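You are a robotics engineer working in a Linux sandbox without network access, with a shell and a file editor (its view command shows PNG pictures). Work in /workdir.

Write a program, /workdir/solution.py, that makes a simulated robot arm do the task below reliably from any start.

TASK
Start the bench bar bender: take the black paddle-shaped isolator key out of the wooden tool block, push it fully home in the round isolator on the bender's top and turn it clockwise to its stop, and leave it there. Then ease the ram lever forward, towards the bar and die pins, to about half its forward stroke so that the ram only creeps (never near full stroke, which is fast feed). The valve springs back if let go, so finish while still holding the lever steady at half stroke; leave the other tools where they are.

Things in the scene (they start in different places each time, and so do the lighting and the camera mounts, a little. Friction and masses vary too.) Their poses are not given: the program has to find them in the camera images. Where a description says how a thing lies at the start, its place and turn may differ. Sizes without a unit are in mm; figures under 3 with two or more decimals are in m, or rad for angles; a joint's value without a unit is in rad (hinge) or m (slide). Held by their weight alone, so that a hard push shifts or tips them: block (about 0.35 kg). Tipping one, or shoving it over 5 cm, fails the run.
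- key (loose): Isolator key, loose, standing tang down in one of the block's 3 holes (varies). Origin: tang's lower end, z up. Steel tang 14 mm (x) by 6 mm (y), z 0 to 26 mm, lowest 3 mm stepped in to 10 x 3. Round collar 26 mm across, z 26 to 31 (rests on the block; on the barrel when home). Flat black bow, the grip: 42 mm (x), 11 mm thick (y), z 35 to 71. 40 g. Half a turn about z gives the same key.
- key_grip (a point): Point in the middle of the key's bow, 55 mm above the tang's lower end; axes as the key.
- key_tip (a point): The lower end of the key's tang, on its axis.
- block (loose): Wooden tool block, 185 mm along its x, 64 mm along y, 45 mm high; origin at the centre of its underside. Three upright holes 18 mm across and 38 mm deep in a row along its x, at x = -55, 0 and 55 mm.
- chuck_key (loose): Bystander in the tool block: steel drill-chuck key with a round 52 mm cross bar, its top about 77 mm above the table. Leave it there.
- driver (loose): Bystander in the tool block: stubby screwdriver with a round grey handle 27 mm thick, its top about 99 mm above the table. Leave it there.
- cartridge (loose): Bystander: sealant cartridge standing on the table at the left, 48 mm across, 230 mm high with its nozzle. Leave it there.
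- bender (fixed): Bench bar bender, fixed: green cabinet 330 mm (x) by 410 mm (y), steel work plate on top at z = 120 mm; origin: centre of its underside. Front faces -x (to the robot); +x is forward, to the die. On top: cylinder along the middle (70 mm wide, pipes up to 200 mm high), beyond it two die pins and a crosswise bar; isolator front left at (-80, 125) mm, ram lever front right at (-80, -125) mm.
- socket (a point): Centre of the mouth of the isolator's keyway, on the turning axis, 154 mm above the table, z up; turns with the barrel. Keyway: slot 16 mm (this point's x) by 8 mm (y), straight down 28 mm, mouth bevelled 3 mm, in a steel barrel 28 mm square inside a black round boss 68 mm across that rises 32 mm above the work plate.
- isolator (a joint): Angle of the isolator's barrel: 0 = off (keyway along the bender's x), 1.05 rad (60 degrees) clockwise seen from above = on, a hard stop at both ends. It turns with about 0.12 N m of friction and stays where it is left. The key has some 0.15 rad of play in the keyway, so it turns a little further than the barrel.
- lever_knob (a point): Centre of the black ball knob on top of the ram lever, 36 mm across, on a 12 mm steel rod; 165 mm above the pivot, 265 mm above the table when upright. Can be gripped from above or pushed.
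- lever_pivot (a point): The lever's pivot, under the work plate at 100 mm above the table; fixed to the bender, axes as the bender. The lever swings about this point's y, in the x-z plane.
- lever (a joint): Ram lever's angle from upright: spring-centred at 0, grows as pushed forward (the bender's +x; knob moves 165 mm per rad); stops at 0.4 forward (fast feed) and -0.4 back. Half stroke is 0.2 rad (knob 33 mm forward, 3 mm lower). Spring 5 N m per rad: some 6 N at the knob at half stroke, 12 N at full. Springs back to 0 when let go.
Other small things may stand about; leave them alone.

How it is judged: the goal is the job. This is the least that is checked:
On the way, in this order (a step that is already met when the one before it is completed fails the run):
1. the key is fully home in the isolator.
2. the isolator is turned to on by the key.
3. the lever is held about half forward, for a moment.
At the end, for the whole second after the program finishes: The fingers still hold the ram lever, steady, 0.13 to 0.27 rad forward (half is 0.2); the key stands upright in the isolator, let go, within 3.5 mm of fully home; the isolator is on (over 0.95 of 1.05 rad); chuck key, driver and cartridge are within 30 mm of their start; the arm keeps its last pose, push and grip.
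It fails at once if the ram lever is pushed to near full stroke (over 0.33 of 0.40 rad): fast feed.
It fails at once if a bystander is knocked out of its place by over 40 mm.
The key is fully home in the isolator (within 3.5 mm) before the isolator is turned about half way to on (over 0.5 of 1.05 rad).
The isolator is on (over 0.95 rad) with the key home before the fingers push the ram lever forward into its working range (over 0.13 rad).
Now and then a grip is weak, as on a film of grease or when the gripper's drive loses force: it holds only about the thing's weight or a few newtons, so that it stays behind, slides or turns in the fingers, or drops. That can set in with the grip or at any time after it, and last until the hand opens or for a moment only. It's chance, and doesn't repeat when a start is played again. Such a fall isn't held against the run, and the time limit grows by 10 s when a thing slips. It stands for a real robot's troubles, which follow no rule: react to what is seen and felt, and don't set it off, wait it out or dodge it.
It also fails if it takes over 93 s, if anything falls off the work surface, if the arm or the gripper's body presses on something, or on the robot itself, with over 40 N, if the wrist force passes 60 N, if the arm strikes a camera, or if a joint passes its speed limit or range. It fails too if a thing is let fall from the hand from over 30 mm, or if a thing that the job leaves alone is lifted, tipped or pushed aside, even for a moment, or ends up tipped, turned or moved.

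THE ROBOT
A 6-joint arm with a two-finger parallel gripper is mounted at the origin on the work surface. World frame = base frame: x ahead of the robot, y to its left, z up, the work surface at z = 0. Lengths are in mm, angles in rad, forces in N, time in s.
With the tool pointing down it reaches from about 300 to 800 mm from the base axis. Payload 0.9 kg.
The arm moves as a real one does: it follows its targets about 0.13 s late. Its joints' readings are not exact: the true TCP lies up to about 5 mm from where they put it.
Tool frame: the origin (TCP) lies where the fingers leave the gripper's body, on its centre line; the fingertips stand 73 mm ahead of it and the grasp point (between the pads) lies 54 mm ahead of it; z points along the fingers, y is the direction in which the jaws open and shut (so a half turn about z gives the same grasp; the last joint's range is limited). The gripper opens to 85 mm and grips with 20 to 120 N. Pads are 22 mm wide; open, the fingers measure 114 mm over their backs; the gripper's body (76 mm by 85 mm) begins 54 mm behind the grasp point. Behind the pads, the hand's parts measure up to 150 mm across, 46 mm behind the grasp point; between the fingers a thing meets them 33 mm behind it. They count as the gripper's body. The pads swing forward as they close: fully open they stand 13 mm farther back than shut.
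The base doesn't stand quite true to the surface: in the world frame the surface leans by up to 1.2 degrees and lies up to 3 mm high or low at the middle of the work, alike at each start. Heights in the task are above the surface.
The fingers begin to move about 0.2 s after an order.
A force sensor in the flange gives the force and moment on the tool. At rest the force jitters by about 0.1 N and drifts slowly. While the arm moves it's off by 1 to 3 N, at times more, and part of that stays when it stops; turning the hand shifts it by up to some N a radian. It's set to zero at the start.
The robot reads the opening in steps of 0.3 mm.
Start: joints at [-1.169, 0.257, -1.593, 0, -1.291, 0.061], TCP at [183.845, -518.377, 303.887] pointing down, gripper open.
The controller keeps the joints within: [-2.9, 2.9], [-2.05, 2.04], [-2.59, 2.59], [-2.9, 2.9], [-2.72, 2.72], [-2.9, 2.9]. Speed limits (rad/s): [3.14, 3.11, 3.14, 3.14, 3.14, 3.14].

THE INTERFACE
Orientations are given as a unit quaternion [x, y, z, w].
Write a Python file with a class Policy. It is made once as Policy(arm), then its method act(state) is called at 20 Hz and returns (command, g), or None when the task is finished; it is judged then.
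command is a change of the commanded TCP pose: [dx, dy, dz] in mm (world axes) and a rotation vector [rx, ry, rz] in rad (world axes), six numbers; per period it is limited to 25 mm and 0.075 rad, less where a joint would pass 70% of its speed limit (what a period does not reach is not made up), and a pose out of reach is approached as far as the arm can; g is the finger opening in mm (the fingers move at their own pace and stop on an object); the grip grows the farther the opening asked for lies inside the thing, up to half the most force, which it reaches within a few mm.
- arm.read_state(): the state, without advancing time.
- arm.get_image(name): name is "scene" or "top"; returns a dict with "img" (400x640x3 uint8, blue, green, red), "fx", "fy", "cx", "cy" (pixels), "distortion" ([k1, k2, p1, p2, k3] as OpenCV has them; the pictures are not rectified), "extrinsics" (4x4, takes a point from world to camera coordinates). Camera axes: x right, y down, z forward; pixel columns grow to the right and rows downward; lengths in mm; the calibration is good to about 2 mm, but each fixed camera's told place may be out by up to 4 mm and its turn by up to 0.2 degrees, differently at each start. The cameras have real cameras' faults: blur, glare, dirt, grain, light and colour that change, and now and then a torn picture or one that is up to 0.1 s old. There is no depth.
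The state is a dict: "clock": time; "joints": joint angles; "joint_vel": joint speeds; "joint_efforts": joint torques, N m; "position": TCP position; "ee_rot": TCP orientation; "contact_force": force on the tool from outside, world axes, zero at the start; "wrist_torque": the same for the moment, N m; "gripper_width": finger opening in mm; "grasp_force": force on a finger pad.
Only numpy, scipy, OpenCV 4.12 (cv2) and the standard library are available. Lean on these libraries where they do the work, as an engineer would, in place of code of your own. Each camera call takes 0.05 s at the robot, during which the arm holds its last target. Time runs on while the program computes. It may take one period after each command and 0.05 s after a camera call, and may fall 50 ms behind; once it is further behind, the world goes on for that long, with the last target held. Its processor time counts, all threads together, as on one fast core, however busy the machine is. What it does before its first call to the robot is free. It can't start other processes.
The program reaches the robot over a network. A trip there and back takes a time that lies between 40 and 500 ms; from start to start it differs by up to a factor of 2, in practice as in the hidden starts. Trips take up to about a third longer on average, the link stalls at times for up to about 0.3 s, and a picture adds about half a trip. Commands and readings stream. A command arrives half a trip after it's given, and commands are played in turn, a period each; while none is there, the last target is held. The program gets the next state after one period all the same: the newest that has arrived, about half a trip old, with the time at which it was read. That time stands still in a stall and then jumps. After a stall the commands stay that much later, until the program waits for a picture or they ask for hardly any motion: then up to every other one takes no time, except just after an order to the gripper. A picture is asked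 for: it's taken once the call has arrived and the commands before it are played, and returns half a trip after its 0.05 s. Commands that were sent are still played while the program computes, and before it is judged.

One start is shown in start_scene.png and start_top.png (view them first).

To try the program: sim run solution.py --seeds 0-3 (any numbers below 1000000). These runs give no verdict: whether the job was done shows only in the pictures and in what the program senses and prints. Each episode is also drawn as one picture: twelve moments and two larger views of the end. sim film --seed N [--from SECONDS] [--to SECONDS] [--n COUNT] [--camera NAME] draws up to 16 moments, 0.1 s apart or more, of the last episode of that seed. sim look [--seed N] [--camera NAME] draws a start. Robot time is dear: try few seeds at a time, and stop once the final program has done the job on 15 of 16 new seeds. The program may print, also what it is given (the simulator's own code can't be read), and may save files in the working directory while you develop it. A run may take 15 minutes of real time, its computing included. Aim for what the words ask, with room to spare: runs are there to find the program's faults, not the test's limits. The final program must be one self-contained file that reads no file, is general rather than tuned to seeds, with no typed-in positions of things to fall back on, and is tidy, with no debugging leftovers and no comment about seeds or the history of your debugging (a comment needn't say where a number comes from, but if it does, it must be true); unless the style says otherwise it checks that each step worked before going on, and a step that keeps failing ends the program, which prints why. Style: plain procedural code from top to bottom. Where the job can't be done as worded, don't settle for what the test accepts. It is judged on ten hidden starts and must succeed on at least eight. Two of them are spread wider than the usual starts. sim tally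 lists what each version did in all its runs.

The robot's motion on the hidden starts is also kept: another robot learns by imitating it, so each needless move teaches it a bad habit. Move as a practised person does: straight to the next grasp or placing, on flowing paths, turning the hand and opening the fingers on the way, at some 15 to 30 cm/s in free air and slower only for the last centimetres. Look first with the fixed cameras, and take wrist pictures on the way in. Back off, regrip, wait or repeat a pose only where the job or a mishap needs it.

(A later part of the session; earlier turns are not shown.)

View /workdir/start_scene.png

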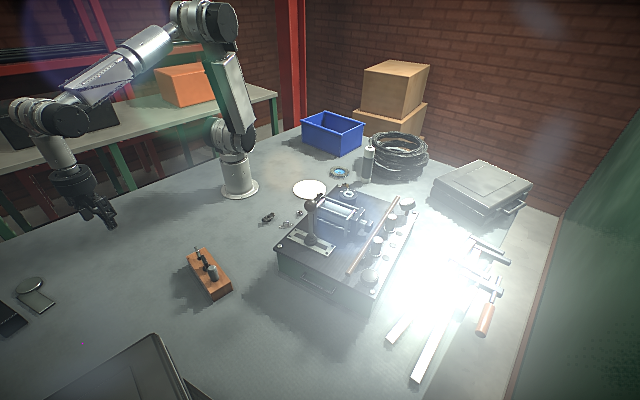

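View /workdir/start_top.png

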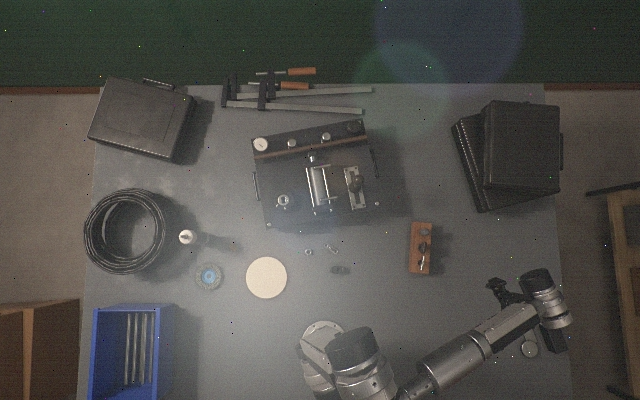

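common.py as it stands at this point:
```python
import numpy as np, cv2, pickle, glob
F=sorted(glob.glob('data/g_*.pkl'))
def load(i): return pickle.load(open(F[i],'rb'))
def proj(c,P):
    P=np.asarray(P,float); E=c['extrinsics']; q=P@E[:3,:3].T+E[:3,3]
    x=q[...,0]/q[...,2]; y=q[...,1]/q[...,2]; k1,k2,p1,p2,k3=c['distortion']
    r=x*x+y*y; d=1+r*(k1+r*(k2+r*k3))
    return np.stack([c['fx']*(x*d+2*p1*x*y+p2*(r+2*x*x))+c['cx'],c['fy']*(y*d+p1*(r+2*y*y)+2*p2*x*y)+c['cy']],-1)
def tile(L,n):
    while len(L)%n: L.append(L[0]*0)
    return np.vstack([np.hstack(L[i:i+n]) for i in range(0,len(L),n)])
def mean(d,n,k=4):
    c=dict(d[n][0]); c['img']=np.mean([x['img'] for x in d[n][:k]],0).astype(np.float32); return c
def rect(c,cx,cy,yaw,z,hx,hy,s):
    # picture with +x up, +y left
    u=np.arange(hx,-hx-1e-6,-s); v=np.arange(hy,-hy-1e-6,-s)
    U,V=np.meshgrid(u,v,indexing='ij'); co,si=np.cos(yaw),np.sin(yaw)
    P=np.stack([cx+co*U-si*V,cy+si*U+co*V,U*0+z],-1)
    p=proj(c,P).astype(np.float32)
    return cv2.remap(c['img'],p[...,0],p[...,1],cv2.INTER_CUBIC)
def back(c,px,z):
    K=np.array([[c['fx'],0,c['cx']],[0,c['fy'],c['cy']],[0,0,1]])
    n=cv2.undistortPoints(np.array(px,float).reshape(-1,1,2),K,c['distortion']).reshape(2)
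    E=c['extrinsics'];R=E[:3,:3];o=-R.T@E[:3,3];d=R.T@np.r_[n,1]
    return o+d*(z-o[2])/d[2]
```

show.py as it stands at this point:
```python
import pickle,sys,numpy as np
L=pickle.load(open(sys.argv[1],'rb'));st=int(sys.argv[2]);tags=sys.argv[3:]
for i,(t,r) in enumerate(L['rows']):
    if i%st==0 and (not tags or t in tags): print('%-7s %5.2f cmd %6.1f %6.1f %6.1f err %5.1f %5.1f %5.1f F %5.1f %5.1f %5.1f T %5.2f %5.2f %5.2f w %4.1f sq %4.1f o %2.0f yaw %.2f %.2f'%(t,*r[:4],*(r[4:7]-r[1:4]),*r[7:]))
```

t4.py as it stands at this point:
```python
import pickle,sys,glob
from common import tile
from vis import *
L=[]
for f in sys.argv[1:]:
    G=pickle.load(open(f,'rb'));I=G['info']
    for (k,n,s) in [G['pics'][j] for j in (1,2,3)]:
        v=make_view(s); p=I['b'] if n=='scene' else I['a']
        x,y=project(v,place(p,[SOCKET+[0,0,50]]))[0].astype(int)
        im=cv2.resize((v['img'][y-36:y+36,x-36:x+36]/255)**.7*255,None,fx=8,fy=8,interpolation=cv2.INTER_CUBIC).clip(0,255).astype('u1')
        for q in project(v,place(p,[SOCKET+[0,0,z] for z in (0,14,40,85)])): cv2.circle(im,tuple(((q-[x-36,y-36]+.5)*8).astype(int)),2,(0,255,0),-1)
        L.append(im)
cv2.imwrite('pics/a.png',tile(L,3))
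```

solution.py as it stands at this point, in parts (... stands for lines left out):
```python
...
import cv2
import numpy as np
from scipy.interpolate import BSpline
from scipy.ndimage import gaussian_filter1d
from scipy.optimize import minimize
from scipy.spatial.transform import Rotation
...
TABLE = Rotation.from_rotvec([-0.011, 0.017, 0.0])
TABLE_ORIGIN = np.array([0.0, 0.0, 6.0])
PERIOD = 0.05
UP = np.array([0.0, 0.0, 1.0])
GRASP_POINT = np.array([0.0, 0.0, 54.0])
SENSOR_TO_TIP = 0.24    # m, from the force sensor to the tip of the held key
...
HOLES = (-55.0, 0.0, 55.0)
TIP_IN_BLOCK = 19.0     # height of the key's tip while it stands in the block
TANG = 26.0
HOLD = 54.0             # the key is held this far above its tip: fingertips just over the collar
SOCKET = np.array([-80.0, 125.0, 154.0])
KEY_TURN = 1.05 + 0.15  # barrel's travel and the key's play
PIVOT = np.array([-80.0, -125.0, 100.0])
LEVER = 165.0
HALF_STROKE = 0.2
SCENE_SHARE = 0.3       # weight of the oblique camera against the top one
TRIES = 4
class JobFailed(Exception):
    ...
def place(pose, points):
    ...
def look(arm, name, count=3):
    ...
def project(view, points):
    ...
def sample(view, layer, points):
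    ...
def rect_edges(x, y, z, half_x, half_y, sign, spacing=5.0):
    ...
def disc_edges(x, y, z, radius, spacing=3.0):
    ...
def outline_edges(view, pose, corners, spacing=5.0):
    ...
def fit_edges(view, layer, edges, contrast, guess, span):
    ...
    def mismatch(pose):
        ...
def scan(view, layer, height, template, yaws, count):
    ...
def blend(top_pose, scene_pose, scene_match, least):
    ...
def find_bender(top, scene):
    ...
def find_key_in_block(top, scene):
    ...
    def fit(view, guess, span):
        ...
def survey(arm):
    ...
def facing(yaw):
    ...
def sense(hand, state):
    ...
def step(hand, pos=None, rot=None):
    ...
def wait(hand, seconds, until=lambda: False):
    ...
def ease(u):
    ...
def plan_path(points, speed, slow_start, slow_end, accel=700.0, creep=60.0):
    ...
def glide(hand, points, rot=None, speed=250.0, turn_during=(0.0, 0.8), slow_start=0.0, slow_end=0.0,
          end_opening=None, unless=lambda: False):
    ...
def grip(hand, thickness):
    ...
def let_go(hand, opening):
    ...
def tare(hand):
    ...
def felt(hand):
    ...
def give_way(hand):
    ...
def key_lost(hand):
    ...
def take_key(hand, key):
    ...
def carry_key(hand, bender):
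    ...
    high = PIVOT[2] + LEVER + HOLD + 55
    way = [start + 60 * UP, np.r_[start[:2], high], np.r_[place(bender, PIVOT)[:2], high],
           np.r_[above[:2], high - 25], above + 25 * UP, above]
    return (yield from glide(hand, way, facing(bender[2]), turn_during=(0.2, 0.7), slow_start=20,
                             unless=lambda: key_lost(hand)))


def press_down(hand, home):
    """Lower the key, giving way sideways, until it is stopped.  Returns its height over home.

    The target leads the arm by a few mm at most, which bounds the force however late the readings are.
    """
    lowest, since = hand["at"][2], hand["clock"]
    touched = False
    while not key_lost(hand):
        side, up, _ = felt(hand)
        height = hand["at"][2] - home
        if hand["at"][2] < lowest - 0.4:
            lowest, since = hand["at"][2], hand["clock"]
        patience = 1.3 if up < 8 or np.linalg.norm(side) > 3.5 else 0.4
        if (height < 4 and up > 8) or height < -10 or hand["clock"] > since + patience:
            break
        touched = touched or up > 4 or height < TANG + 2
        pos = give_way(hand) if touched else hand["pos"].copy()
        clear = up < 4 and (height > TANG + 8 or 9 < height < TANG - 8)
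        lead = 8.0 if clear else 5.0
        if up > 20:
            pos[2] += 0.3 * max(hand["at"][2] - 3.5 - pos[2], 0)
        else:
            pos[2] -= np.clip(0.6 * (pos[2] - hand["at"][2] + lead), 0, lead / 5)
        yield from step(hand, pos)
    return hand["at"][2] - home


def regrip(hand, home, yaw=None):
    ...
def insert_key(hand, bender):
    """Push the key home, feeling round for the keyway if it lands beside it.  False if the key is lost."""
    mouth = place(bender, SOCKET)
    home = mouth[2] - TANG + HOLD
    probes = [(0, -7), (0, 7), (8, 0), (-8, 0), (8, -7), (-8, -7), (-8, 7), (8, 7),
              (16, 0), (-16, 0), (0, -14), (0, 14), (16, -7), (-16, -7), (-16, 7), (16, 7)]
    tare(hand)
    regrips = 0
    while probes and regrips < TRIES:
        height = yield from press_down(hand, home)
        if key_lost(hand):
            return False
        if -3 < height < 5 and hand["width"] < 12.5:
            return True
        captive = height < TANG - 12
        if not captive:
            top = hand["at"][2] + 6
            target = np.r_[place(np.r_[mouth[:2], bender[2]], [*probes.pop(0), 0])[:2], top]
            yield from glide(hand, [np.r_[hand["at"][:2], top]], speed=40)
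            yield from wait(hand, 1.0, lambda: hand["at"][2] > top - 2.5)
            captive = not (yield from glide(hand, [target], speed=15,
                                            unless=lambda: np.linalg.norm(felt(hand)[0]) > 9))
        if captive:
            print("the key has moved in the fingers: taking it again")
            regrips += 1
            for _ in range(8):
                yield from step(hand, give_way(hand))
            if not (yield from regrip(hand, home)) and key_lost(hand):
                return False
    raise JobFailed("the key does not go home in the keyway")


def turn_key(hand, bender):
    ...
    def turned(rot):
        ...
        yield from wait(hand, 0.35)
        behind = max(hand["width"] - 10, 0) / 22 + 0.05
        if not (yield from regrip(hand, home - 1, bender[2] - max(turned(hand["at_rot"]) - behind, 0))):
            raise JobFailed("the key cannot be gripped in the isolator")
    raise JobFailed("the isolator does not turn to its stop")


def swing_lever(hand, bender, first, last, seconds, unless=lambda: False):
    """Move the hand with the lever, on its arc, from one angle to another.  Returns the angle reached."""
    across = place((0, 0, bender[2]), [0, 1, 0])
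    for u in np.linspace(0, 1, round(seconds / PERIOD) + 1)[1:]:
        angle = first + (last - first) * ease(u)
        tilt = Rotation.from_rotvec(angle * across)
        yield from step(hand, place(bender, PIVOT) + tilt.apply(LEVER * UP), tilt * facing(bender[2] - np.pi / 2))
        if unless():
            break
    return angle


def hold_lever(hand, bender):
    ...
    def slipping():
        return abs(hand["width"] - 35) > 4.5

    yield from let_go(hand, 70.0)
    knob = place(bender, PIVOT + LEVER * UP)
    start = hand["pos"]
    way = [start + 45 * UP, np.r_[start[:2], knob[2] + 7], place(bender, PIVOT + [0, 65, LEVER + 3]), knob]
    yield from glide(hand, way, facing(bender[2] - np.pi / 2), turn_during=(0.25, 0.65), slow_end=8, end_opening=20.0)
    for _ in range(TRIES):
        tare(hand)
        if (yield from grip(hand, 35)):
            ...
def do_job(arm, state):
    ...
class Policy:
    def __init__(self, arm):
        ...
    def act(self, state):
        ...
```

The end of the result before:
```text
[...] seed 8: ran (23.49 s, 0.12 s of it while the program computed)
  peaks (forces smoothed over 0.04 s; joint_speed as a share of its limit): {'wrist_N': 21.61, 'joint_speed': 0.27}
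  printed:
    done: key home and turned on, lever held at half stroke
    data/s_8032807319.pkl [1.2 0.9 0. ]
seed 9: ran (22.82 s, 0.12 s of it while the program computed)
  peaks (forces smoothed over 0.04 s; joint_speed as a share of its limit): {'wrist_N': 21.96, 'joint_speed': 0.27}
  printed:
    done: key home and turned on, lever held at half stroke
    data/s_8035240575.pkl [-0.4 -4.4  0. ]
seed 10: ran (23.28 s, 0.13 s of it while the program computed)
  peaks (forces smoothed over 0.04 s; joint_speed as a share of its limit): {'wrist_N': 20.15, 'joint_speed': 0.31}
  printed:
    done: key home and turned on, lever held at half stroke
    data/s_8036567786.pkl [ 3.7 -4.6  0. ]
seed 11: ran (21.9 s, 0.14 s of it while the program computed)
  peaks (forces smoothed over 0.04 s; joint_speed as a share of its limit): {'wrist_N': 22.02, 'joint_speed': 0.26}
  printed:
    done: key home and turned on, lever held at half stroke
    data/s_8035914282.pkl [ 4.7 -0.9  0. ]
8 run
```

```bash
cd /workdir; cat > t7.py <<'E'
import pickle,sys,cv2,numpy as np
from common import tile
import solution as S
from solution import *
np.set_printoptions(precision=1,suppress=True,linewidth=200)
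class A:
    def __init__(s,L): s.L=list(L)
    def get_image(s,n): return s.L.pop(0)
L=[]
for f in sys.argv[1:]:
    G=pickle.load(open(f,'rb'));I=G['info'];a,p,m=I['fits'][0]
    T=np.array([t for t,r in G['rows']]);R=np.array([r for t,r in G['rows']])
    pd=R[T=='press_down'];tk=R[T=='turn_key']
    so=place(I['bender'],SOCKET)
    if len(tk): print(f[7:-4],'home',(pd[-1,4:7]-so-[0,0,28]),'true-est',(I.get('bender2',I['bender'])-I['bender'])[:2],'b-a',(p-a)[:2],'turn %.2f Tz %.2f'%(I['bender'][2]-tk[-1,-1],R[:,12].max()),'minsq %.0f'%R[(T=='carry_key')|(T=='press_down')|(T=='turn_key')|(T=='swing_lever'),14].min(),{str(t):round((T==t).sum()*.05,1) for t in dict.fromkeys(T)})
    shots=[s for k,n,s in G['pics'] if n=='scene'][-2:]
    v=look(A(shots),'scene',2);img=np.mean([s['img'] for s in shots],0)
    x,y=project(v,place(p,[[-80,-10,200]]))[0].astype(int)
    im=cv2.resize((img[y-35:y+40,x-45:x+50]/255)**.7*255,None,fx=5,fy=5,interpolation=cv2.INTER_CUBIC).clip(0,255).astype('u1')
    for an,c in((.13,(0,0,255)),(.2,(0,255,0)),(.27,(0,0,255))):
      for q in project(v,place(p,[[-80+r*np.sin(an),-125,100+r*np.cos(an)] for r in (90,115,140,165)])): cv2.circle(im,tuple(((q-[x-45,y-35]+.5)*5).astype(int)),1,c,-1)
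    for q in project(v,place(p,[SOCKET+[0,0,45]])): cv2.circle(im,tuple(((q-[x-45,y-35]+.5)*5).astype(int)),2,(0,255,255),-1)
    cv2.putText(im,f[7:-4],(3,14),0,.5,(0,255,255));L.append(im)
cv2.imwrite('pics/a.png',tile(L,4))
E
python3 t7.py data/s_*; python3 show.py data/s_8009997273.pkl 2 grip press_down insert_key turn_key let_go | cut -c1-140
```

View /workdir/pics/a.png

```text
8004501830 home [ 0.9 -1.6  2.3] true-est [ 0.3 -1.6] b-a [0.8 0.1] turn 1.29 Tz 0.98 minsq 59 {'take_key': np.float64(2.4), 'grip': np.float64(1.1), 'carry_key': np.float64(4.9), 'press_down': np.float64(3.8), 'turn_key': np.float64(2.0), 'let_go': np.float64(0.4), 'hold_lever': np.float64(2.7), 'swing_lever': np.float64(1.3)}
8005179882 home [ 3.3 -3.4  1.5] true-est [ 3.7 -3.5] b-a [-1.2  3.4] turn 1.28 Tz 1.06 minsq 59 {'take_key': np.float64(2.8), 'grip': np.float64(1.2), 'carry_key': np.float64(4.3), 'press_down': np.float64(4.2), 'turn_key': np.float64(2.0), 'let_go': np.float64(0.4), 'hold_lever': np.float64(2.7), 'swing_lever': np.float64(1.3)}
8009997273 home [ 8.1 -1.3  2.4] true-est [ 4.8 -1.1] b-a [-4.5  2.1] turn 1.27 Tz 1.31 minsq 59 {'take_key': np.float64(2.8), 'grip': np.float64(1.2), 'carry_key': np.float64(4.4), 'press_down': np.float64(4.9), 'turn_key': np.float64(2.8), 'let_go': np.float64(0.6), 'hold_lever': np.float64(2.7), 'swing_lever': np.float64(1.3)}
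8010005343 home [ 3.7 -1.6  2. ] true-est [ 3.5 -1.6] b-a [1.5 4.3] turn 1.28 Tz 1.04 minsq 59 {'take_key': np.float64(2.4), 'grip': np.float64(1.2), 'carry_key': np.float64(4.7), 'press_down': np.float64(4.8), 'turn_key': np.float64(2.2), 'let_go': np.float64(0.5), 'hold_lever': np.float64(2.7), 'swing_lever': np.float64(1.3)}
8032807319 home [5.7 1.4 2.4] true-est [1.2 0.9] b-a [6.9 1.3] turn 1.28 Tz 1.05 minsq 59 {'take_key': np.float64(2.6), 'grip': np.float64(1.2), 'carry_key': np.float64(4.7), 'press_down': np.float64(4.7), 'turn_key': np.float64(2.1), 'let_go': np.float64(0.4), 'hold_lever': np.float64(2.7), 'swing_lever': np.float64(1.3)}
8035240575 home [ 2.  -4.2  1.8] true-est [-0.4 -4.4] b-a [-5.9  0.6] turn 1.27 Tz 1.02 minsq 59 {'take_key': np.float64(3.0), 'grip': np.float64(1.0), 'carry_key': np.float64(4.0), 'press_down': np.float64(4.4), 'turn_key': np.float64(2.0), 'let_go': np.float64(0.4), 'hold_lever': np.float64(2.7), 'swing_lever': np.float64(1.3)}
8035914282 home [ 3.7 -0.7  2.1] true-est [ 4.7 -0.9] b-a [ 3.7 -4.6] turn 1.28 Tz 1.07 minsq 59 {'take_key': np.float64(2.6), 'grip': np.float64(1.2), 'carry_key': np.float64(4.6), 'press_down': np.float64(3.6), 'turn_key': np.float64(2.2), 'let_go': np.float64(0.5), 'hold_lever': np.float64(2.7), 'swing_lever': np.float64(1.3)}
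8036567786 home [ 3.5 -4.6  2.2] true-est [ 3.7 -4.6] b-a [5.1 2.7] turn 1.29 Tz 1.03 minsq 59 {'take_key': np.float64(2.0), 'grip': np.float64(1.0), 'carry_key': np.float64(4.8), 'press_down': np.float64(4.8), 'turn_key': np.float64(2.1), 'let_go': np.float64(0.5), 'hold_lever': np.float64(2.7), 'swing_lever': np.float64(1.3)}
grip     4.73 cmd  551.1 -357.7   73.0 err   1.3   0.7   3.7 F  -4.1  -0.2   0.1 T -0.01  0.11 -0.08 w 37.9 sq  0.0 o  0 yaw -0.20 -0.20
grip     4.84 cmd  551.1 -357.7   73.0 err   0.9   0.3   1.6 F  -3.6  -0.2  -0.0 T  0.01  0.12 -0.09 w 37.9 sq  0.0 o  0 yaw -0.20 -0.20
grip     4.94 cmd  551.1 -357.7   73.0 err   0.7  -0.0   1.2 F  -3.9  -0.3   0.3 T -0.01  0.12 -0.09 w 27.1 sq  0.0 o  0 yaw -0.20 -0.20
grip     5.04 cmd  551.1 -357.7   73.0 err   0.5  -0.2   1.1 F  -4.1  -0.1  -0.0 T -0.01  0.12 -0.09 w 12.3 sq  0.0 o  0 yaw -0.20 -0.20
grip     5.13 cmd  551.1 -357.7   73.0 err   0.5  -0.3   1.2 F  -3.8   0.4   4.3 T  0.20  0.04 -0.09 w 10.0 sq 60.1 o  0 yaw -0.20 -0.20
press_down  9.64 cmd  531.2  189.7  238.0 err   0.8  -1.0   8.0 F  -3.9  -0.7  -0.7 T -0.02  0.11 -0.08 w 10.0 sq 59.2 o  0 yaw -0.05 -0.05
press_down  9.72 cmd  531.2  189.7  236.5 err   0.7  -0.9   5.7 F  -4.2  -0.9  -1.0 T -0.02  0.12 -0.09 w 10.0 sq 59.3 o  0 yaw -0.05 -0.05
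press_down  9.81 cmd  531.2  189.7  233.7 err   0.7  -0.8   6.7 F  -4.0  -0.8   0.2 T -0.03  0.12 -0.10 w 10.0 sq 59.3 o  0 yaw -0.05 -0.05
press_down  9.93 cmd  531.2  189.7  232.3 err   0.6  -0.4   7.2 F  -4.7  -0.4   0.2 T -0.01  0.14 -0.11 w 10.0 sq 59.3 o  0 yaw -0.05 -0.05
press_down 10.03 cmd  531.2  189.7  231.2 err   0.5  -0.3   6.3 F  -3.8  -0.0   0.1 T -0.00  0.12 -0.11 w 10.0 sq 59.3 o  0 yaw -0.05 -0.05
press_down 10.14 cmd  531.2  189.7  228.9 err   0.2  -0.3   5.6 F  -3.9  -0.6   0.9 T -0.05  0.15 -0.10 w 10.0 sq 59.3 o  0 yaw -0.05 -0.05
press_down 10.23 cmd  531.2  189.7  226.4 err   0.1  -0.3   6.6 F  -3.9  -1.0   0.5 T -0.04  0.13 -0.09 w 10.0 sq 59.3 o  0 yaw -0.05 -0.05
press_down 10.33 cmd  531.2  189.7  224.9 err   0.2  -0.2   6.6 F  -4.3  -1.0   0.2 T -0.04  0.13 -0.09 w 10.0 sq 59.3 o  0 yaw -0.05 -0.05
press_down 10.43 cmd  531.2  189.7  223.1 err   0.2  -0.2   6.1 F  -4.6  -0.9   0.1 T -0.04  0.14 -0.10 w 10.0 sq 59.3 o  0 yaw -0.05 -0.05
press_down 10.48 cmd  531.2  189.7  220.8 err   0.1  -0.2   7.2 F  -3.9   0.1   0.4 T -0.03  0.12 -0.09 w 10.0 sq 59.3 o  0 yaw -0.05 -0.05
press_down 10.62 cmd  531.2  189.7  220.1 err   0.1  -0.2   5.2 F  -4.2  -0.6   0.6 T -0.03  0.14 -0.11 w 10.0 sq 59.3 o  0 yaw -0.05 -0.05
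press_down 10.73 cmd  531.2  189.7  217.3 err   0.1  -0.2   6.6 F  -4.8  -0.8   0.2 T -0.04  0.16 -0.12 w 10.0 sq 59.3 o  0 yaw -0.05 -0.05
press_down 10.84 cmd  531.2  189.7  215.9 err   0.2  -0.2   6.8 F  -4.2  -0.7   0.4 T -0.03  0.14 -0.10 w 10.0 sq 59.3 o  0 yaw -0.05 -0.05
press_down 10.93 cmd  531.2  189.7  214.3 err   0.1  -0.2   6.9 F  -5.0  -1.2   0.1 T -0.04  0.14 -0.10 w 10.0 sq 59.3 o  0 yaw -0.05 -0.05
press_down 11.03 cmd  531.2  189.7  212.9 err   0.2  -0.2   6.5 F  -5.1  -0.8   0.8 T -0.04  0.15 -0.10 w 10.0 sq 59.3 o  0 yaw -0.05 -0.05
press_down 11.14 cmd  531.2  189.7  211.2 err   0.1  -0.2   6.1 F  -3.6  -1.0   0.1 T -0.03  0.12 -0.09 w 10.0 sq 59.3 o  0 yaw -0.05 -0.05
press_down 11.24 cmd  531.2  189.7  209.2 err   0.1  -0.2   6.5 F  -4.0  -1.2   0.5 T -0.05  0.13 -0.07 w 10.0 sq 59.3 o  0 yaw -0.05 -0.05
press_down 11.34 cmd  531.2  189.7  209.2 err   0.1  -0.2   5.1 F  -4.0  -0.8   0.8 T -0.05  0.13 -0.08 w 10.0 sq 59.3 o  0 yaw -0.05 -0.05
press_down 11.43 cmd  531.2  189.7  208.8 err   0.1  -0.2   4.0 F  -4.0  -0.8   0.5 T -0.04  0.13 -0.09 w 10.0 sq 59.3 o  0 yaw -0.05 -0.05
press_down 11.53 cmd  531.2  189.7  207.6 err   0.1  -0.2   3.4 F  -3.6  -0.8   0.5 T -0.03  0.11 -0.09 w 10.0 sq 59.3 o  0 yaw -0.05 -0.05
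press_down 11.64 cmd  531.2  189.7  205.8 err   0.2  -0.1   4.4 F  -4.6  -1.3   4.3 T -0.10  0.30 -0.08 w 10.0 sq 59.9 o  0 yaw -0.05 -0.05
press_down 11.72 cmd  531.2  189.7  205.3 err   0.4  -0.0   4.7 F  -4.9  -1.3   8.3 T -0.14  0.47 -0.08 w 10.0 sq 60.5 o  0 yaw -0.05 -0.05
press_down 11.84 cmd  531.4  189.7  205.0 err   0.7   0.2   4.7 F  -5.9  -1.7  14.7 T -0.20  0.74 -0.08 w 10.0 sq 61.5 o  0 yaw -0.05 -0.05
press_down 11.93 cmd  531.4  189.7  204.7 err   1.0   0.3   4.8 F  -6.1  -1.7  17.0 T -0.14  0.71 -0.09 w 10.0 sq 61.8 o  0 yaw -0.05 -0.05
press_down 12.03 cmd  532.2  190.0  204.4 err   1.4   0.6   4.0 F   0.1  -0.7   6.9 T -0.10 -0.93 -0.11 w 10.0 sq 60.1 o  0 yaw -0.05 -0.05
press_down 12.13 cmd  533.6  190.3  203.4 err   0.3   0.3   4.7 F   0.0  -1.6  12.9 T -0.17 -0.80 -0.10 w 10.0 sq 61.1 o  0 yaw -0.05 -0.05
press_down 12.22 cmd  534.5  190.4  203.1 err  -0.6   0.3   4.9 F  -0.4  -1.7  14.6 T -0.20 -0.74 -0.10 w 10.0 sq 61.3 o  0 yaw -0.05 -0.05
press_down 12.22 cmd  534.8  190.4  203.0 err  -0.8   0.2   5.0 F  -0.4  -1.7  14.6 T -0.20 -0.74 -0.10 w 10.0 sq 61.3 o  0 yaw -0.05 -0.05
press_down 12.43 cmd  534.9  190.2  203.3 err   0.4   0.4   3.5 F   2.2  -5.3  15.4 T -1.16 -1.28 -0.09 w 10.0 sq 61.4 o  0 yaw -0.05 -0.05
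press_down 12.54 cmd  536.3  189.2  201.6 err  -0.3   1.1   4.3 F   2.1  -8.6  17.4 T -1.71 -1.23 -0.07 w 10.0 sq 61.6 o  0 yaw -0.05 -0.05
press_down 12.64 cmd  537.4  188.3  200.9 err  -1.1   1.9   4.8 F   1.2  -9.7  17.7 T -1.94 -0.94 -0.06 w 10.0 sq 61.7 o  0 yaw -0.05 -0.05
press_down 12.74 cmd  537.7  187.8  200.7 err  -1.1   2.4   4.8 F   0.2 -10.1  17.5 T -2.07 -0.88 -0.07 w 10.0 sq 61.7 o  0 yaw -0.05 -0.05
press_down 12.82 cmd  538.0  187.4  200.5 err  -1.0   2.4   4.7 F  -1.7  -8.2  21.8 T -1.69 -0.47 -0.08 w 10.0 sq 62.6 o  0 yaw -0.05 -0.05
press_down 12.93 cmd  538.2  187.7  199.9 err  -0.6   1.4   3.5 F   0.2  -5.6   3.1 T -1.21 -0.86 -0.09 w 10.0 sq 59.5 o  0 yaw -0.05 -0.04
press_down 13.03 cmd  538.8  187.8  198.0 err  -0.9   1.1   3.2 F   0.6  -3.2   0.3 T -0.53 -0.93 -0.10 w 10.0 sq 59.5 o  0 yaw -0.05 -0.05
press_down 13.14 cmd  539.0  188.1  196.3 err  -1.1   0.6   4.4 F   0.6  -2.0   0.5 T -0.34 -0.94 -0.09 w 10.0 sq 59.5 o  0 yaw -0.05 -0.04
press_down 13.22 cmd  539.2  188.2  195.7 err  -1.3   0.4   4.7 F   1.2  -1.8   0.6 T -0.16 -1.05 -0.08 w 10.0 sq 59.5 o  0 yaw -0.05 -0.05
press_down 13.33 cmd  539.3  188.4  193.9 err  -1.2   0.1   5.0 F  -0.1  -1.8   0.2 T -0.06 -0.72 -0.08 w 10.0 sq 59.4 o  0 yaw -0.05 -0.05
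press_down 13.43 cmd  539.0  188.4  190.9 err  -0.7   0.0   6.4 F  -2.2  -1.0  -0.3 T -0.04 -0.35 -0.10 w 10.0 sq 59.4 o  0 yaw -0.05 -0.05
press_down 13.53 cmd  538.7  188.4  189.1 err  -0.3   0.0   7.1 F  -3.6  -0.9  -0.4 T -0.04 -0.04 -0.09 w 10.0 sq 59.3 o  0 yaw -0.05 -0.05
press_down 13.63 cmd  538.7  188.4  188.1 err   0.3   0.1   7.3 F  -3.9  -2.8   0.5 T -0.46  0.16 -0.07 w 10.0 sq 59.3 o  0 yaw -0.05 -0.05
press_down 13.72 cmd  539.0  188.3  187.1 err   0.4   0.2   6.5 F  -4.0  -2.8  -0.1 T -0.35  0.12 -0.09 w 10.0 sq 59.3 o  0 yaw -0.05 -0.05
press_down 13.83 cmd  539.1  188.3  184.9 err  -0.0   0.1   5.7 F  -4.3  -1.2   0.5 T -0.04  0.14 -0.11 w 10.0 sq 59.3 o  0 yaw -0.05 -0.05
press_down 13.93 cmd  539.1  188.3  184.8 err  -0.2   0.1   4.5 F  -4.3  -1.5  -0.5 T -0.04  0.12 -0.08 w 10.0 sq 59.3 o  0 yaw -0.05 -0.05
press_down 14.03 cmd  539.1  188.3  184.0 err  -0.1   0.1   4.3 F  -4.2  -1.2   0.1 T -0.04  0.12 -0.09 w 10.0 sq 59.3 o  0 yaw -0.05 -0.05
press_down 14.13 cmd  539.1  188.3  182.9 err  -0.0   0.1   3.6 F  -4.5  -1.3   0.3 T -0.13  0.12 -0.09 w 10.0 sq 59.3 o  0 yaw -0.05 -0.05
press_down 14.24 cmd  539.1  188.3  181.3 err  -0.1   0.1   3.8 F  -4.1  -1.0   0.2 T -0.07  0.12 -0.10 w 10.0 sq 59.3 o  0 yaw -0.05 -0.05
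press_down 14.34 cmd  539.1  188.3  180.1 err  -0.0   0.1   4.3 F  -4.7  -1.0   5.1 T -0.16  0.30 -0.10 w 10.0 sq 60.0 o  0 yaw -0.05 -0.05
press_down 14.43 cmd  539.1  188.3  179.5 err   0.2   0.2   4.8 F  -6.4  -1.9  10.7 T -0.38  0.60 -0.10 w 10.0 sq 60.7 o  0 yaw -0.05 -0.05
turn_key 14.53 cmd  538.9  188.1  184.7 err   0.8   0.3  -0.4 F  -8.3  -3.2  17.0 T -0.52  0.93 -0.11 w 10.0 sq 61.7 o  0 yaw -0.08 -0.05
turn_key 14.59 cmd  538.8  187.9  184.7 err   1.1   0.5  -0.4 F  -8.6  -3.1  19.9 T -0.59  1.08 -0.11 w 10.0 sq 62.2 o  0 yaw -0.15 -0.05
turn_key 14.59 cmd  538.7  187.8  184.7 err   1.2   0.7  -0.4 F  -8.6  -3.1  19.9 T -0.59  1.08 -0.11 w 10.0 sq 62.2 o  0 yaw -0.24 -0.05
turn_key 14.83 cmd  538.7  187.8  184.7 err   1.4   0.5  -0.4 F  -5.1  -2.8  19.3 T -0.37  0.36 -0.04 w 10.0 sq 62.3 o  0 yaw -0.33 -0.07
turn_key 14.94 cmd  539.6  187.9  184.7 err   0.6   0.2  -0.4 F  -4.4  -1.6  19.1 T -0.32  0.22 -0.06 w 10.0 sq 62.2 o  0 yaw -0.37 -0.08
turn_key 15.03 cmd  539.9  187.9  184.7 err   0.2   0.0  -0.4 F  -4.7  -3.4  18.8 T -0.46  0.24 -0.02 w 10.0 sq 62.2 o  0 yaw -0.38 -0.10
turn_key 15.14 cmd  539.9  187.6  184.7 err   0.0  -0.3  -0.4 F  -4.3  -3.9  17.8 T -0.85  0.41  0.00 w 10.0 sq 62.0 o  0 yaw -0.41 -0.17
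turn_key 15.24 cmd  539.6  186.5  184.7 err   0.2   0.2  -0.4 F  -5.6  -4.9  16.6 T -1.12  0.56  0.10 w 10.0 sq 61.9 o  0 yaw -0.50 -0.25
turn_key 15.33 cmd  539.3  185.7  184.7 err   0.4   0.7  -0.4 F  -6.0  -6.6  16.4 T -1.22  0.61  0.11 w 10.0 sq 61.8 o  0 yaw -0.59 -0.32
turn_key 15.43 cmd  539.2  185.1  184.7 err   0.5   1.1  -0.4 F  -4.9  -5.0  16.2 T -1.14  0.58  0.09 w 10.0 sq 61.8 o  0 yaw -0.65 -0.36
turn_key 15.54 cmd  539.1  184.9  184.7 err   0.6   1.2  -0.3 F  -6.4  -5.3  14.7 T -1.08  0.69  0.09 w 10.0 sq 61.6 o  0 yaw -0.67 -0.39
turn_key 15.63 cmd  538.9  184.8  184.7 err   0.7   1.0  -0.3 F  -6.6  -3.7  15.0 T -0.82  0.94  0.09 w 10.0 sq 61.6 o  0 yaw -0.71 -0.43
turn_key 15.73 cmd  538.6  184.8  184.7 err   1.0   0.6  -0.3 F  -8.5  -1.2  15.7 T -0.47  1.30  0.09 w 10.0 sq 61.7 o  0 yaw -0.77 -0.51
turn_key 15.83 cmd  538.1  184.8  184.7 err   1.4   0.2  -0.4 F  -9.8  -2.3  15.8 T -0.30  1.64  0.14 w 10.0 sq 61.8 o  0 yaw -0.84 -0.59
turn_key 15.94 cmd  537.6  184.6  184.7 err   1.8   0.0  -0.4 F -11.8  -1.3  16.7 T -0.25  1.87  0.13 w 10.0 sq 61.9 o  0 yaw -0.91 -0.64
turn_key 16.03 cmd  537.2  184.5  184.7 err   2.2   0.1  -0.4 F -11.5  -1.2  18.5 T -0.25  1.95  0.13 w 10.0 sq 62.0 o  0 yaw -0.96 -0.67
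turn_key 16.13 cmd  536.9  184.2  184.7 err   2.2   0.2  -0.4 F -10.8  -2.0  18.1 T -0.41  1.74  0.14 w 10.0 sq 61.9 o  0 yaw -0.99 -0.71
turn_key 16.23 cmd  537.0  183.9  184.7 err   1.9   0.3  -0.4 F  -8.2  -3.4  17.3 T -0.64  1.42  0.14 w 10.0 sq 61.8 o  0 yaw -1.05 -0.78
turn_key 16.33 cmd  537.2  183.5  184.7 err   1.3   0.5  -0.3 F  -5.8  -3.2  14.0 T -0.66  0.87  0.13 w 10.0 sq 61.6 o  0 yaw -1.11 -0.85
turn_key 16.43 cmd  537.5  183.3  184.7 err   0.7   0.5  -0.3 F  -3.0  -2.7  13.6 T -0.67  0.52  0.13 w 10.0 sq 61.4 o  0 yaw -1.18 -0.91
turn_key 16.53 cmd  537.6  183.1  184.7 err   0.3   0.5  -0.3 F  -3.2  -3.1  13.8 T -0.63  0.43  0.13 w 10.0 sq 61.4 o  0 yaw -1.23 -0.95
turn_key 16.62 cmd  537.6  183.0  184.7 err   0.2   0.4  -0.3 F  -2.8  -3.0  12.4 T -0.53  0.43  0.14 w 10.0 sq 61.3 o  0 yaw -1.26 -0.99
turn_key 16.73 cmd  537.3  182.9  184.7 err   0.3   0.3  -0.3 F  -5.7  -2.2  14.9 T -0.37  1.20  0.18 w 10.0 sq 61.6 o  0 yaw -1.30 -1.05
turn_key 16.84 cmd  536.3  182.8  184.7 err   1.1   0.2  -0.4 F -10.2  -1.0  17.7 T -0.27  1.99  0.19 w 10.0 sq 62.0 o  0 yaw -1.33 -1.12
turn_key 16.93 cmd  535.3  182.7  184.7 err   2.0   0.1  -0.4 F -10.8  -0.6  19.1 T -0.19  2.19  0.17 w 10.0 sq 62.1 o  0 yaw -1.37 -1.18
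turn_key 17.03 cmd  534.6  182.6  184.7 err   2.4   0.1  -0.4 F -11.0  -2.0  18.5 T -0.18  2.29  0.18 w 10.0 sq 62.2 o  0 yaw -1.41 -1.22
turn_key 17.05 cmd  534.2  182.6  184.7 err   2.9   0.2  -0.4 F -11.4  -1.4  19.1 T -0.19  2.32  0.18 w 10.0 sq 62.2 o  0 yaw -1.44 -1.23
turn_key 17.23 cmd  534.0  182.5  184.7 err   2.6   0.0  -0.3 F  -8.8   0.7  16.5 T  0.12  1.71  0.24 w 10.0 sq 61.9 o  0 yaw -1.48 -1.30
let_go  17.34 cmd  534.2  182.6  184.7 err   2.1  -0.1  -0.3 F  -4.9   2.3  13.6 T  0.33  0.96  0.43 w 10.0 sq 61.7 o 70 yaw -1.50 -1.34
let_go  17.44 cmd  534.2  182.6  184.7 err   1.8  -0.2  -0.3 F  -3.2   3.2  12.5 T  0.57  0.72  0.67 w 10.0 sq 61.8 o 70 yaw -1.50 -1.37
let_go  17.53 cmd  534.2  182.6  184.7 err   1.6  -0.3  -0.3 F  -0.8   2.8  11.5 T  0.64  0.53  0.86 w 10.0 sq 62.6 o 70 yaw -1.50 -1.40
let_go  17.62 cmd  534.2  182.6  184.7 err   1.4  -0.3  -0.3 F  -1.9   4.2  10.8 T  0.79  0.47  1.07 w 10.0 sq 64.9 o 70 yaw -1.50 -1.44
let_go  17.74 cmd  534.2  182.6  184.7 err   1.3  -0.3  -0.3 F  -2.9   3.7  12.8 T  0.86  0.74  1.29 w 10.0 sq 69.1 o 70 yaw -1.50 -1.47
let_go  17.82 cmd  534.2  182.6  184.7 err   1.3  -0.3  -0.3 F  -3.3   4.0  12.8 T  0.84  0.85  1.31 w 10.0 sq 69.9 o 70 yaw -1.50 -1.48
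let_go  17.93 cmd  534.2  182.6  184.7 err   0.9  -0.5  -1.0 F   0.7  -1.4   0.8 T -0.01 -0.01 -0.01 w 18.4 sq  0.0 o 70 yaw -1.50 -1.49
grip    20.02 cmd  524.0  -61.1  265.0 err   1.3  20.9   3.7 F   0.7  -0.4   0.9 T -0.05 -0.03 -0.01 w 70.0 sq  0.0 o 20 yaw -1.62 -1.62
grip    20.12 cmd  524.0  -61.1  265.0 err   0.8   9.8   3.2 F   1.0  -0.6   0.7 T -0.02 -0.01 -0.02 w 70.0 sq  0.0 o 20 yaw -1.62 -1.62
grip    20.15 cmd  524.0  -61.1  265.0 err   0.6   7.9   3.1 F   1.0   0.4   1.1 T -0.00 -0.02 -0.03 w 70.0 sq  0.0 o 20 yaw -1.62 -1.62
grip    20.34 cmd  524.0  -61.1  265.0 err   0.1   0.8   2.6 F   0.2  -0.5  -0.0 T -0.02 -0.02  0.00 w 70.0 sq  0.0 o 20 yaw -1.62 -1.62
grip    20.43 cmd  524.0  -61.1  265.0 err   0.1   0.4   2.5 F   0.2  -0.4   0.4 T -0.00  0.00  0.00 w 60.5 sq  0.0 o 20 yaw -1.62 -1.62
grip    20.53 cmd  524.0  -61.1  265.0 err   0.1   0.3   2.0 F  -0.1  -0.6   0.6 T -0.01 -0.00  0.02 w 45.8 sq  0.0 o 20 yaw -1.62 -1.62
grip    20.63 cmd  524.0  -61.1  265.0 err   0.2   0.3   1.7 F  -2.6   2.1  19.5 T  0.47  0.39  0.01 w 33.5 sq 61.7 o 20 yaw -1.62 -1.62
```

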